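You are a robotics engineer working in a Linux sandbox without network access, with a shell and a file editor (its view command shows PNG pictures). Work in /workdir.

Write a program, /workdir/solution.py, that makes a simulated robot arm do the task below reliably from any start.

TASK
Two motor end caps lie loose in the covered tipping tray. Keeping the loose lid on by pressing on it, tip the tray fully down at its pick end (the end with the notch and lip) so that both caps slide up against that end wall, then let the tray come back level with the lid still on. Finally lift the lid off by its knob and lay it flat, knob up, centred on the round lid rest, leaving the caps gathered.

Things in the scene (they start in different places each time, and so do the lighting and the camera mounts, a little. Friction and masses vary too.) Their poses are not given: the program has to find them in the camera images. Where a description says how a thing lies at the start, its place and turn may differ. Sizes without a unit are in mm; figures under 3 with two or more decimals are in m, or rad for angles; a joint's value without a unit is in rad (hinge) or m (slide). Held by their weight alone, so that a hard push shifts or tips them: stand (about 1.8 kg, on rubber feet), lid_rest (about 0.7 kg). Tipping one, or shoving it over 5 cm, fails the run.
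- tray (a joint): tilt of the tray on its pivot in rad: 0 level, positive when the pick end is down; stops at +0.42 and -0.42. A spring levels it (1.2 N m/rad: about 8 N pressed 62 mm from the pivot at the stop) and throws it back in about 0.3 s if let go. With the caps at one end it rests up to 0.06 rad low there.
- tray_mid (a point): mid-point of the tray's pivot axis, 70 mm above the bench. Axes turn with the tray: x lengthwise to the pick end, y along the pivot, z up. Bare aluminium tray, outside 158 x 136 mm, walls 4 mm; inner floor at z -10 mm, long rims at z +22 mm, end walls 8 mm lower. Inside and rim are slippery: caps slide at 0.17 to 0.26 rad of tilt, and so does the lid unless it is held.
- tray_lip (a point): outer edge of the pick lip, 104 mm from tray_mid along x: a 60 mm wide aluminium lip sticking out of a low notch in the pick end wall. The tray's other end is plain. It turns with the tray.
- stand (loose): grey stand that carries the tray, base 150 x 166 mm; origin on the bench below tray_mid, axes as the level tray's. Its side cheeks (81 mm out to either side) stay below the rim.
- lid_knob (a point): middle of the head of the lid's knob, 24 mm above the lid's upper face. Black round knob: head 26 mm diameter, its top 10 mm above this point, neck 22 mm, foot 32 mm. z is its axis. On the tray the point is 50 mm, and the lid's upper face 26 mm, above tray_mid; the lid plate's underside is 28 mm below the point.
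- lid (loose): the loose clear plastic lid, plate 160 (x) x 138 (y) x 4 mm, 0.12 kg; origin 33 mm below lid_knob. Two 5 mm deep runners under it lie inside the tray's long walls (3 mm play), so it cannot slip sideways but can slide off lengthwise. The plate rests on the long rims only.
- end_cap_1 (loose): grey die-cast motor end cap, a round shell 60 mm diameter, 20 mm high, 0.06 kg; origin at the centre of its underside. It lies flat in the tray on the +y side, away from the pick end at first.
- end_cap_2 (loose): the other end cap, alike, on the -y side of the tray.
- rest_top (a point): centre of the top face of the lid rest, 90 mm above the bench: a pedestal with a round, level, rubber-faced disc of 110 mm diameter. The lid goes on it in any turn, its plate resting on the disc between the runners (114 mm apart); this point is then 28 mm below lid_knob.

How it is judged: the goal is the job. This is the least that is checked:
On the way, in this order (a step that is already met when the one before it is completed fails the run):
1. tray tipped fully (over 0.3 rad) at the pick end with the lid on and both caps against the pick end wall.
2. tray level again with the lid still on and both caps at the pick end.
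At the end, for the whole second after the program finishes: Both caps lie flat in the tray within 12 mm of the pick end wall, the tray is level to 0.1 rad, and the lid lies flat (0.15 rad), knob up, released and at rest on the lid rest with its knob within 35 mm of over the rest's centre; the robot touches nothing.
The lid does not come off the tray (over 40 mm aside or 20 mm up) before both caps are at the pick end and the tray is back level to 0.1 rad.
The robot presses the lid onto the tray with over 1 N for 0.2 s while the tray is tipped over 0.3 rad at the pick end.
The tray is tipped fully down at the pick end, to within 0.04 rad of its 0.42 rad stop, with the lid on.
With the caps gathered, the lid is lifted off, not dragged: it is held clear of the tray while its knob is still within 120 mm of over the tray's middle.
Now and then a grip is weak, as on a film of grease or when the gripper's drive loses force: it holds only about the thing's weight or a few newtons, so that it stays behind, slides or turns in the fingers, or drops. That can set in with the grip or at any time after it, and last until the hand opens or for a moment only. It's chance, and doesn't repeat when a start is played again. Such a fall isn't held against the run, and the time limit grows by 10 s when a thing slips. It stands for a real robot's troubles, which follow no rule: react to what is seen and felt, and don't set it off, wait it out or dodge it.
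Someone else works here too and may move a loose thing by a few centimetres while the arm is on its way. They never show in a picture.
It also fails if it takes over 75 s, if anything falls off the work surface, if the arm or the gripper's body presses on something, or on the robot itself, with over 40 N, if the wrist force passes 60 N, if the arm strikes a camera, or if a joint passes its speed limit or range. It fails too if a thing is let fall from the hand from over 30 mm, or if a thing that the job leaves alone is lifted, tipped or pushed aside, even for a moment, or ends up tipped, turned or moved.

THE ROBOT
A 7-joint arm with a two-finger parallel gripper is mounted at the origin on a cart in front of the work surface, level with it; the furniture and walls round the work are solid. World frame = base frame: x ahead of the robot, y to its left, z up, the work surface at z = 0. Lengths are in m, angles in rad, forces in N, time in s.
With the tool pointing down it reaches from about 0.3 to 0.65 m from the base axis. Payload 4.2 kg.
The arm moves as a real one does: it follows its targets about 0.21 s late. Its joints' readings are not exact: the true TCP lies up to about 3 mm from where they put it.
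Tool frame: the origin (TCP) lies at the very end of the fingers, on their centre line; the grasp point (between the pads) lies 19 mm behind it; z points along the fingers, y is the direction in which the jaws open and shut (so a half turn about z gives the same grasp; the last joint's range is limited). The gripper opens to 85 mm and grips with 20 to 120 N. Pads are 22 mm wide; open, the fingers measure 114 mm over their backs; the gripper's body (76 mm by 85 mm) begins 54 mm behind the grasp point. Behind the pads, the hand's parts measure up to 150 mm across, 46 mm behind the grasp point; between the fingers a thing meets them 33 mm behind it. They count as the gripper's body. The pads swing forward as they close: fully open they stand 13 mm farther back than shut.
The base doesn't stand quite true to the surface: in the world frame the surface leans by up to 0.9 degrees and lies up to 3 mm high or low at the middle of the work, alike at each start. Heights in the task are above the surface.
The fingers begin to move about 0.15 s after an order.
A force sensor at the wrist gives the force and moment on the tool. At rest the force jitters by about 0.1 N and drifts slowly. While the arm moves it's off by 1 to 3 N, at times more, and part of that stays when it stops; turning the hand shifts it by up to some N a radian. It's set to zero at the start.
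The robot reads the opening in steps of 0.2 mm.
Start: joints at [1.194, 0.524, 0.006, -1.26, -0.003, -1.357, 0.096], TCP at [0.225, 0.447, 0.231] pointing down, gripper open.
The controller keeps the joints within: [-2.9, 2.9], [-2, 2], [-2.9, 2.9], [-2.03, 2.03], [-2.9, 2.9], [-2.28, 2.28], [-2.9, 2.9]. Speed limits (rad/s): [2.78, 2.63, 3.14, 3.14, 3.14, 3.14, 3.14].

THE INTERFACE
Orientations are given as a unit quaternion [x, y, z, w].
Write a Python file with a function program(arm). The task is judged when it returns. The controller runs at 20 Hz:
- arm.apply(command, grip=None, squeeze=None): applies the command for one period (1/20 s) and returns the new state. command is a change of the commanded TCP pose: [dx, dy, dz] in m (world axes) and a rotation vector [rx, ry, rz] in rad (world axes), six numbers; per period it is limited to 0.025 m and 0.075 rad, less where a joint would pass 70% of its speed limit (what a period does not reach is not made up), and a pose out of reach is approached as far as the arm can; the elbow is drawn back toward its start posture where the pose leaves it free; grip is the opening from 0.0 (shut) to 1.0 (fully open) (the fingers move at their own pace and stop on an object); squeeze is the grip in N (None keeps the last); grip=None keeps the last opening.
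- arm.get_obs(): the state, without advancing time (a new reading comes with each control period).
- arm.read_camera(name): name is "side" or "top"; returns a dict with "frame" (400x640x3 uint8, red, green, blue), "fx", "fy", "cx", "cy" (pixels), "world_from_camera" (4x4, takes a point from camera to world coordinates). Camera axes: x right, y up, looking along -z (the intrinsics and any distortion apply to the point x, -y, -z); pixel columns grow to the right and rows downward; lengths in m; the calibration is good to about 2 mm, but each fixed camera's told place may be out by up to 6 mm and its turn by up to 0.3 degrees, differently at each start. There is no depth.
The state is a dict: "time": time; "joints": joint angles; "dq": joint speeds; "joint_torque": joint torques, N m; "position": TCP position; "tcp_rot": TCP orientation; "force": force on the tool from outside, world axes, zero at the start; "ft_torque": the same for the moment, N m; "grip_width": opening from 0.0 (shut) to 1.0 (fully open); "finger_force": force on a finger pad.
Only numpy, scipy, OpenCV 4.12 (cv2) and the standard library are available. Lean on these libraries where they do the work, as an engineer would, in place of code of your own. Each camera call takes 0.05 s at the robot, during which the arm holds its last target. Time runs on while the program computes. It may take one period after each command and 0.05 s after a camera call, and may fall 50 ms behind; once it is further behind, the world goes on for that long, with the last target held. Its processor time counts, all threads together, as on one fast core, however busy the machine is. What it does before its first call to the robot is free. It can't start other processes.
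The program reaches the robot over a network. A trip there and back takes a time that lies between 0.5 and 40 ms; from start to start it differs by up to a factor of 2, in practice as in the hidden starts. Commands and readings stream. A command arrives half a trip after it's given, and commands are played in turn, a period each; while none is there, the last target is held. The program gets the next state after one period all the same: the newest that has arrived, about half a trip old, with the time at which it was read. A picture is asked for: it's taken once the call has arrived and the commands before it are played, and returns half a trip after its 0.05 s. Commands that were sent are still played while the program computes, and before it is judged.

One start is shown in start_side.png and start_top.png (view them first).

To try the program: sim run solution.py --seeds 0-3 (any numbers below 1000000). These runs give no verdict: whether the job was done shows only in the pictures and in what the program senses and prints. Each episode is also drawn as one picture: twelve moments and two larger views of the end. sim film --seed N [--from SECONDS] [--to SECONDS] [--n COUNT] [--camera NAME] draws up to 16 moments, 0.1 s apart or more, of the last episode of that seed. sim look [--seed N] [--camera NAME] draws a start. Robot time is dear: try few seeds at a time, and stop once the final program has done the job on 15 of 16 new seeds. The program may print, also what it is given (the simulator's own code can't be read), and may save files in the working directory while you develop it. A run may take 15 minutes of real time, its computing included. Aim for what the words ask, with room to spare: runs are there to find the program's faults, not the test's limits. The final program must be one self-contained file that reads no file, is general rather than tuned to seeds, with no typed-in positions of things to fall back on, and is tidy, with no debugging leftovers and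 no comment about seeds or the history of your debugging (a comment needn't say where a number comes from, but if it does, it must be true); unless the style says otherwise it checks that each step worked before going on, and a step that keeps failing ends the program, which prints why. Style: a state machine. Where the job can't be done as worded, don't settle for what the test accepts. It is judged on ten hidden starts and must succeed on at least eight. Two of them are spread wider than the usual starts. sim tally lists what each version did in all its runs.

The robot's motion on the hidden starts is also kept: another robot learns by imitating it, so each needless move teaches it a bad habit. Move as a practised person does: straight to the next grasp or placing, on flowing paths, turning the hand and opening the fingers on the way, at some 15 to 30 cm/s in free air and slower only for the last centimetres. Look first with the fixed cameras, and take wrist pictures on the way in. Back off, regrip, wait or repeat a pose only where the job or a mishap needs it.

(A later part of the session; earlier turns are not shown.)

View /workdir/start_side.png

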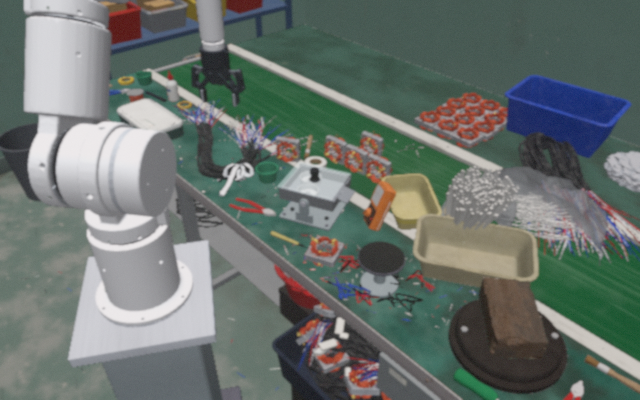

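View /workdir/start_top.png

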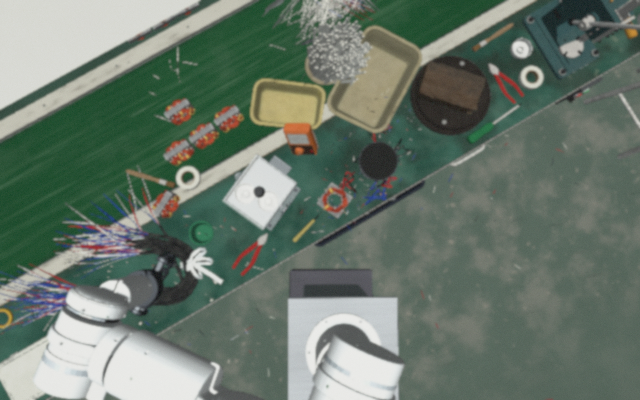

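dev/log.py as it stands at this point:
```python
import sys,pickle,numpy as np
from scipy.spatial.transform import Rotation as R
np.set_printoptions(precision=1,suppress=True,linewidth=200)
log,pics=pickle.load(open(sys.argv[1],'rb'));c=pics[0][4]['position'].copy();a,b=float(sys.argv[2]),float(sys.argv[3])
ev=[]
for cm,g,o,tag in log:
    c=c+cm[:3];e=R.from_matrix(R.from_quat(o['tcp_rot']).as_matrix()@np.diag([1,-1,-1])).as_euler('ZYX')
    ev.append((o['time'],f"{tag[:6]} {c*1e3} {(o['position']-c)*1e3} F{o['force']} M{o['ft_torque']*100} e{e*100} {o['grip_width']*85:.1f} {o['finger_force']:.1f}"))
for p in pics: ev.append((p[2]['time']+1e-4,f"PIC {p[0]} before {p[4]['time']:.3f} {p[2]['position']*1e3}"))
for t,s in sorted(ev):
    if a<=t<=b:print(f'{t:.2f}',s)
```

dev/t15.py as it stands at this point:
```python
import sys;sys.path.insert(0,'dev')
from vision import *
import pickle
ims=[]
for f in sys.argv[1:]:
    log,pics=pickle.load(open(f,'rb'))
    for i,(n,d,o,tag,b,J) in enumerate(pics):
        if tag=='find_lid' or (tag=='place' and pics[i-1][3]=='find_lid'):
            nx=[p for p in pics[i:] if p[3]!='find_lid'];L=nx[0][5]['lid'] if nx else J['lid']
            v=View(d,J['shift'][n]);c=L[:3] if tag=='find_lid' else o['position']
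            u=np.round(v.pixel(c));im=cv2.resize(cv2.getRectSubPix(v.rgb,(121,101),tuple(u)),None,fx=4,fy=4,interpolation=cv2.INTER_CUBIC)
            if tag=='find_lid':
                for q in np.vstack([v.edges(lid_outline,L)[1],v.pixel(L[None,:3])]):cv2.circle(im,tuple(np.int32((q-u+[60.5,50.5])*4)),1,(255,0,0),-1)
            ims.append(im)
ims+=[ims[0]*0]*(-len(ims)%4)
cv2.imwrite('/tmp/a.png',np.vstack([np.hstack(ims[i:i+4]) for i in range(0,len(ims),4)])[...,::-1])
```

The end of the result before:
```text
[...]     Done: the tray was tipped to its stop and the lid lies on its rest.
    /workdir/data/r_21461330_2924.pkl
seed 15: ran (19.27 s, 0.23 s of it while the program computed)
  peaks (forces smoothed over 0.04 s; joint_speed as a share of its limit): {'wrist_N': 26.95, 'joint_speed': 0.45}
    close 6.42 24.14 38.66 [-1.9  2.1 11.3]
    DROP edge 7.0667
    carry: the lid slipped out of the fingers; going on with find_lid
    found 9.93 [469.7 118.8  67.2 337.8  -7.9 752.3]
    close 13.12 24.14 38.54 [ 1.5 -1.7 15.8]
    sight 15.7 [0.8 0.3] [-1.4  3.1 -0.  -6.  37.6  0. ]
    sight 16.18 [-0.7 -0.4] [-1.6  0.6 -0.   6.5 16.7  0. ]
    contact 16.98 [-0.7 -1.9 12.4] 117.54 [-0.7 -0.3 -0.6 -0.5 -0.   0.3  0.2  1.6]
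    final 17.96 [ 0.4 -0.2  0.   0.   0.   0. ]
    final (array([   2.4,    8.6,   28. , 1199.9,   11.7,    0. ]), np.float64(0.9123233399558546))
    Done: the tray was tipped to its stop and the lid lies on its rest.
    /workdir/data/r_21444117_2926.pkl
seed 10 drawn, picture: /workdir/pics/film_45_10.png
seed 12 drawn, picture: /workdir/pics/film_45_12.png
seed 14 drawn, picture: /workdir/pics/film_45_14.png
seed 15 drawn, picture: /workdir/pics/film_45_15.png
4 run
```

```bash
cd /workdir; python3 dev/log.py data/r_21461330_2924.pkl 6.7 7.7 | cut -c1-150; python3 dev/log.py data/r_21461330_2924.pkl 19.1 20.3 | cut -c1-150; python3 dev/log.py data/r_21477893_2922.pkl 13.7 14.7 | cut -c1-150; python3 dev/t15.py data/r_21461330_2924.pkl data/r_21444117_2926.pkl data/r_21477893_2922.pkl; sim tally | tail -20
```

View /tmp/a.png

```text
6.72 close [457.5 270.9 103.6] [-0.2 -0.2  0.6] F[-0.1  0.6 -0.3] M[ 0.   0.4 -0.5] e[224.3   3.8   0.1] 30.6 0.0
6.77 close [457.5 270.9 103.6] [ 0.1 -0.3  0.8] F[-0.7  1.2  7.6] M[-5.3 19.3 -3.3] e[224.2   3.9   0.1] 24.4 39.0
6.82 close [457.4 271.1 104.7] [ 0.4 -0.6 -0.3] F[-1.   0.2  2.9] M[-4.6 25.9 -2. ] e[224.2   3.9   0. ] 24.1 39.0
6.87 carry [457.4 271.1 108.8] [ 0.5 -0.7 -4.3] F[-1.   0.8  2. ] M[ 6.7 20.6 -1.1] e[224.2   3.9   0. ] 24.1 39.0
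6.92 carry [457.4 271.1 115.2] [  0.5  -0.8 -10.7] F[-0.9  0.8  1.6] M[10.  23.  -0.5] e[224.2   3.9   0. ] 24.1 39.1
6.97 carry [457.4 271.1 123.2] [  0.8  -0.7 -18.5] F[-0.6  0.3 -1.9] M[ 0.4  4.4 -0.3] e[224.2   3.9  -0. ] 24.1 39.0
7.02 carry [457.4 271.1 131.7] [  1.8   0.1 -26.3] F[ 0.1  0.7 -1.7] M[ 6.2 -3.3 -0.5] e[224.2   3.9  -0.3] 24.9 15.9
7.07 carry [457.4 271.1 139.9] [  1.7  -0.1 -32.9] F[ 0.3  0.5 -2.4] M[ 8.1 -4.5 -0.2] e[224.2   4.   -0. ] 25.4 8.6
7.12 carry [457.4 271.1 146.9] [  0.4  -1.2 -36.3] F[-0.3  0.1 -2. ] M[ 4.   3.3 -0.9] e[224.2   4.    0.6] 25.4 7.8
7.17 carry [458.4 267.4 154.6] [ -0.9   2.  -38. ] F[ 0.4 -0.6 -1.7] M[ 4.2  5.3 -0.3] e[224.2   4.    0.8] 25.4 6.9
7.22 carry [460.9 257.9 163. ] [ -3.   11.6 -38.7] F[ 0.2  0.  -0.2] M[0.  4.2 2.2] e[224.1   4.1   0.6] 25.4 2.9
7.27 carry [464.3 245.3 170.4] [ -5.9  24.5 -38. ] F[-0.2 -0.4 -0.6] M[ 6.   1.  -0.2] e[224.2   4.1   0.4] 20.4 0.0
7.32 carry [467.9 231.9 175.5] [ -9.   36.8 -34.9] F[-1.   1.8  0.2] M[ 8.5  3.8 -0.5] e[224.5   4.1   0.2] 12.2 0.0
7.37 find_l [469.7 225.5 178. ] [ -9.9  39.9 -29.6] F[-0.2  1.3  0. ] M[10.6  3.8 -1.4] e[224.9   4.2   0.2] 4.2 0.0
7.42 find_l [468.8 230.  176.5] [ -7.4  29.3 -20.7] F[-0.4  1.1  0.1] M[ 9.8  1.7 -0.7] e[225.1   4.2   0.2] 0.2 0.0
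7.47 find_l [466.3 241.1 172.4] [-2.3  9.9 -9.9] F[-0.1  0.3  0.5] M[3.1 3.  2.2] e[225.1   4.2   0.1] 0.0 0.0
7.52 find_l [463.1 254.4 167.5] [  3.8 -11.8   0.9] F[-0.6 -0.8  0.2] M[-4.1  0.7 -1. ] e[224.5   4.3  -0.1] 2.5 0.0
7.57 find_l [460.5 265.5 163.4] [  9.2 -29.1   9.3] F[ 0.2 -1.7  0.6] M[-12.6  -3.2  -1.8] e[223.6   4.4  -0.4] 9.5 0.0
7.62 find_l [459.3 270.2 161.7] [ 11.7 -34.7  12.8] F[-0.4  0.   0.1] M[-3.5  0.4 -1.5] e[223.2   4.5  -0.6] 16.9 0.0
7.67 find_l [459.3 270.2 161.7] [ 12.2 -32.1  13.2] F[-0.1 -0.3  0.2] M[-3.2  1.9 -1.3] e[222.2   4.5  -0.9] 24.4 0.0
19.14 PIC side before 19.058 [ 584.7 -209.5  127.2]
19.19 place [ 585.8 -207.3  122.1] [-0.9 -2.2  4. ] F[-0.2 -0.6 -1.9] M[-16.9   7.4  -1.5] e[108.4 -16.3  -0.1] 24.1 39.3
19.24 place [ 585.8 -207.4  121.6] [-0.7 -1.9  3.7] F[ 0.3 -0.2 -1.7] M[-13.7   8.6  -1.7] e[108.4 -16.5  -0.1] 24.1 39.3
19.29 place [ 585.9 -207.4  121.2] [-0.5 -1.3  3.5] F[ 0.1 -0.  -1.5] M[-17.3   7.1  -0. ] e[108.5 -16.7  -0.1] 24.1 39.3
19.34 place [ 585.9 -207.4  120.7] [-0.2 -0.5  3.3] F[-0.1  0.2 -1.6] M[-15.1   8.1  -0.6] e[108.6 -16.8  -0.1] 24.1 39.3
19.39 place [ 585.9 -207.4  120.3] [0.2 0.4 3.2] F[ 0.1  0.1 -1.7] M[-14.9   7.5  -1. ] e[108.7 -16.9  -0. ] 24.1 39.3
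19.44 place [ 585.9 -207.4  119.8] [0.5 1.4 3. ] F[ 0.1  0.  -1.2] M[-15.4   8.5   0.1] e[108.8 -17.    0. ] 24.1 39.3
19.49 place [ 585.9 -207.4  119.4] [0.7 2.1 2.8] F[ 0.2  0.4 -1.8] M[-16.7   7.4  -1.2] e[108.8 -17.2   0. ] 24.1 39.3
19.54 place [ 586.  -207.4  118.9] [0.8 2.5 2.6] F[ 0.   0.1 -1.7] M[-15.1   5.6  -0.2] e[108.8 -17.3   0.1] 24.1 39.3
19.59 place [ 586.  -207.4  118.5] [0.9 2.7 2.5] F[-0.   0.3 -1.5] M[-17.6   6.    1. ] e[108.8 -17.4   0.1] 24.1 39.3
19.64 place [ 586.  -207.4  118. ] [0.8 2.4 2.5] F[-0.4  0.2 -0.8] M[-14.2   5.9  -0.8] e[108.8 -17.4   0.1] 24.1 39.3
19.69 place [ 586.  -207.4  117.6] [0.6 1.7 2.5] F[-0.2  0.1 -0.9] M[-18.5   8.9  -1.4] e[108.8 -17.3   0.1] 24.1 39.3
19.74 place [ 586.  -207.4  117.1] [0.5 1.2 2.5] F[ 0.1  0.3 -0.7] M[-18.7   9.6   0.9] e[108.9 -17.2   0. ] 24.1 39.4
19.79 place [ 586.  -207.4  116.7] [0.4 1.  2.5] F[-0.3  0.1 -0.2] M[-18.2   9.   -0.2] e[108.8 -17.1   0. ] 24.1 39.4
19.84 place [ 586.  -207.4  116.2] [0.4 0.8 2.5] F[-0.2  0.3 -0. ] M[-16.9   7.8  -2. ] e[108.8 -17.1   0. ] 24.1 39.4
19.89 place [ 586.  -207.4  115.8] [0.3 0.7 2.5] F[0.3 0.4 0.7] M[-17.8   9.5   1.1] e[108.8 -17.1   0. ] 24.1 39.4
19.94 releas [ 586.  -207.4  124.3] [ 0.3  0.6 -6.4] F[-0.2  0.4  1. ] M[-17.6   7.8  -1.9] e[108.8 -17.    0. ] 24.1 39.5
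19.99 releas [ 586.  -207.4  124.3] [ 0.3  0.6 -6.8] F[0.2 0.2 1.1] M[-17.8   7.4  -0.8] e[108.8 -17.    0. ] 24.1 39.5
20.04 releas [ 586.  -207.4  124.3] [ 0.3  0.5 -7. ] F[-0.3  0.4  1.3] M[-15.6  15.4   0.8] e[108.7 -17.    0. ] 24.1 39.5
20.09 releas [ 586.  -207.4  124.3] [ 0.5  0.5 -7. ] F[-0.2  0.2 -0.1] M[-10.2   3.8  -0.1] e[108.7 -17.    0. ] 26.6 0.0
20.14 releas [ 586.  -207.4  124.3] [ 0.5  0.7 -7.1] F[0.  0.3 0.2] M[-12.6   1.2  -1.2] e[108.6 -17.    0.1] 33.6 0.0
20.19 releas [ 586.  -207.4  125.6] [-0.8  1.2 -8.5] F[-0.   0.3 -0.1] M[-10.1   6.8  -0.5] e[108.6 -17.    0.6] 41.1 0.0
20.24 releas [ 586.  -207.4  129.1] [ -1.8   1.5 -11.9] F[ 0.  -0.  -0.3] M[-9.5  8.  -0.1] e[108.6 -16.9   0.9] 48.5 0.0
20.29 releas [ 586.  -207.4  134.4] [ -1.7   1.4 -16.2] F[ 0.2  0.2 -1.1] M[-8.9  4.9  0.7] e[108.6 -16.9   0.9] 54.5 0.0
13.70 close [531.1  66.1  38.1] [-0.3 -0.4 -0.1] F[-1.  -0.1  0.3] M[ 10.2 -20.    3. ] e[43.9 29.9 -3.7] 46.8 0.0
13.75 close [531.1  66.1  38.1] [-0.6 -0.7 -0.4] F[-0.4  0.1  0.3] M[ 10.6 -20.    2.7] e[43.8 29.9 -3.7] 39.3 0.0
13.80 close [531.1  66.1  38.1] [-0.8 -1.  -0.7] F[-0.7  0.2  0.4] M[ 10.8 -18.9   2.9] e[43.7 29.9 -3.7] 31.9 0.0
13.85 close [531.1  66.1  38.1] [-1.  -1.3 -0.8] F[-1.5  1.5 10.5] M[-7.6 23.4 -4. ] e[43.6 30.  -3.7] 24.6 24.1
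13.90 close [530.9  66.3  39.7] [-0.8 -1.7 -2.4] F[ 0.9  5.  13.8] M[ 61.9  11.8 -20.5] e[43.5 30.  -3.7] 24.1 45.6
13.95 carry [530.9  66.3  42.7] [-0.8 -1.8 -5.5] F[ 0.8  4.3 15.4] M[ 47.5  25.3 -13.3] e[43.5 30.  -3.7] 24.1 45.6
14.00 carry [530.9  66.3  46.8] [-0.8 -1.6 -9.6] F[ 0.7 -1.1 17.5] M[-59.4  35.7  11.6] e[43.4 30.  -3.6] 24.1 45.7
14.05 carry [530.9  66.3  51.8] [ -0.9  -1.4 -14.5] F[ 0.9 -1.2  3.9] M[-22.8 -24.   11.2] e[43.4 29.9 -3.6] 24.1 44.9
14.10 carry [530.9  66.3  57.6] [ -0.9  -1.1 -19.9] F[-0.6 -1.1  0.4] M[-14.4 -10.6   6.9] e[43.4 29.9 -3.5] 24.6 32.1
14.15 carry [530.9  66.3  64.1] [ -0.1  -0.4 -25.2] F[ 0.6  0.6 -0.7] M[ 11.7 -26.5   4.1] e[43.5 29.6 -3.5] 25.6 4.9
14.20 carry [530.9  66.3  71.3] [ -0.5  -0.4 -29.4] F[ 1.2 -0.2 -0.9] M[  5.3 -30.9   5.1] e[43.7 29.7 -3.5] 25.6 4.7
14.25 carry [530.9  66.3  78.9] [ -2.2  -0.5 -32.6] F[ 0.4 -0.6 -0.7] M[  7.1 -25.6   2.1] e[43.8 30.1 -3.4] 25.6 4.5
14.30 carry [530.9  66.3  87. ] [ -3.   -0.5 -34.9] F[-1.  -0.4 -0.5] M[  6.  -22.5   4.6] e[43.8 30.3 -3.4] 25.6 4.1
14.35 carry [530.9  66.3  95.3] [ -2.4  -0.2 -36.3] F[-0.8 -0.4 -0.4] M[ 18.4 -16.2  -2. ] e[43.8 30.1 -3.5] 25.1 3.9
14.40 carry [530.9  66.3 103.9] [ -1.4   0.1 -37. ] F[-1.  -0.5  0.6] M[ 12.  -21.    3.7] e[43.7 29.9 -3.5] 20.2 0.0
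14.45 carry [530.9  66.3 112.5] [ -0.5   0.2 -37.5] F[-0.3  0.5 -0.5] M[ 12.8 -21.    1.3] e[43.6 29.7 -3.6] 12.2 0.0
14.50 find_l [530.9  66.3 121.5] [  0.    0.3 -38.4] F[-0.9  1.  -0. ] M[  9.8 -20.8   3.3] e[43.6 29.5 -3.7] 4.0 0.0
14.55 find_l [530.9  66.3 131.1] [  0.2   0.4 -39.8] F[ 0.2  0.2 -1. ] M[ 11.1 -18.    2.4] e[43.6 29.5 -3.7] 0.2 0.0
14.60 find_l [530.9  66.3 140.7] [  0.1   0.3 -41.1] F[-0.2  0.4  0.5] M[  9.4 -17.9   1.9] e[43.6 29.5 -3.7] 0.0 0.0
14.65 find_l [530.9  66.3 149.8] [  0.1   0.3 -41.7] F[-0.8  1.8 -0.2] M[ 11.  -18.    1.7] e[43.6 29.5 -3.7] 1.5 0.0
14.70 find_l [530.9  66.3 158. ] [  0.1   0.3 -41.1] F[-0.5  0.8 -0.6] M[ 13.1 -19.1   2.5] e[43.6 29.5 -3.7] 8.2 0.0
version 1, dev/cap.py: 10 runs, on seeds 0-9; peak wrist force 0 N, highest fall 0 mm, largest shift of a thing to be left alone 0 mm
version 2, dev/x.py: 3 runs, on seeds 0-2; peak wrist force 54 N, highest fall 1 mm, largest shift of a thing to be left alone 0 mm
version 3, dev/x.py: 4 runs, on seeds 2-5; peak wrist force 66 N, highest fall 5 mm, largest shift of a thing to be left alone 0 mm
version 4, dev/x.py: 4 runs, on seeds 2-5; peak wrist force 31 N, highest fall 1 mm, largest shift of a thing to be left alone 0 mm
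version 5, dev/x.py: 4 runs, on seeds 3,5-6,8; peak wrist force 35 N, highest fall 11 mm, largest shift of a thing to be left alone 0 mm
version 6, dev/x.py: 6 runs, on seeds 3,6-7,9-11; peak wrist force 53 N, highest fall 1 mm, largest shift of a thing to be left alone 0 mm
version 7, dev/x.py: 6 runs, on seeds 10-15; peak wrist force 27 N, highest fall 1 mm, largest shift of a thing to be left alone 0 mm
version 8, dev/x.py: 4 runs, on seeds 10-13; peak wrist force 29 N, highest fall 38 mm, largest shift of a thing to be left alone 0 mm
version 9, dev/x.py: 4 runs, on seeds 10,12,14-15; peak wrist force 27 N, highest fall 69 mm, largest shift of a thing to be left alone 0 mm
The program as it stands hasn't run.
```

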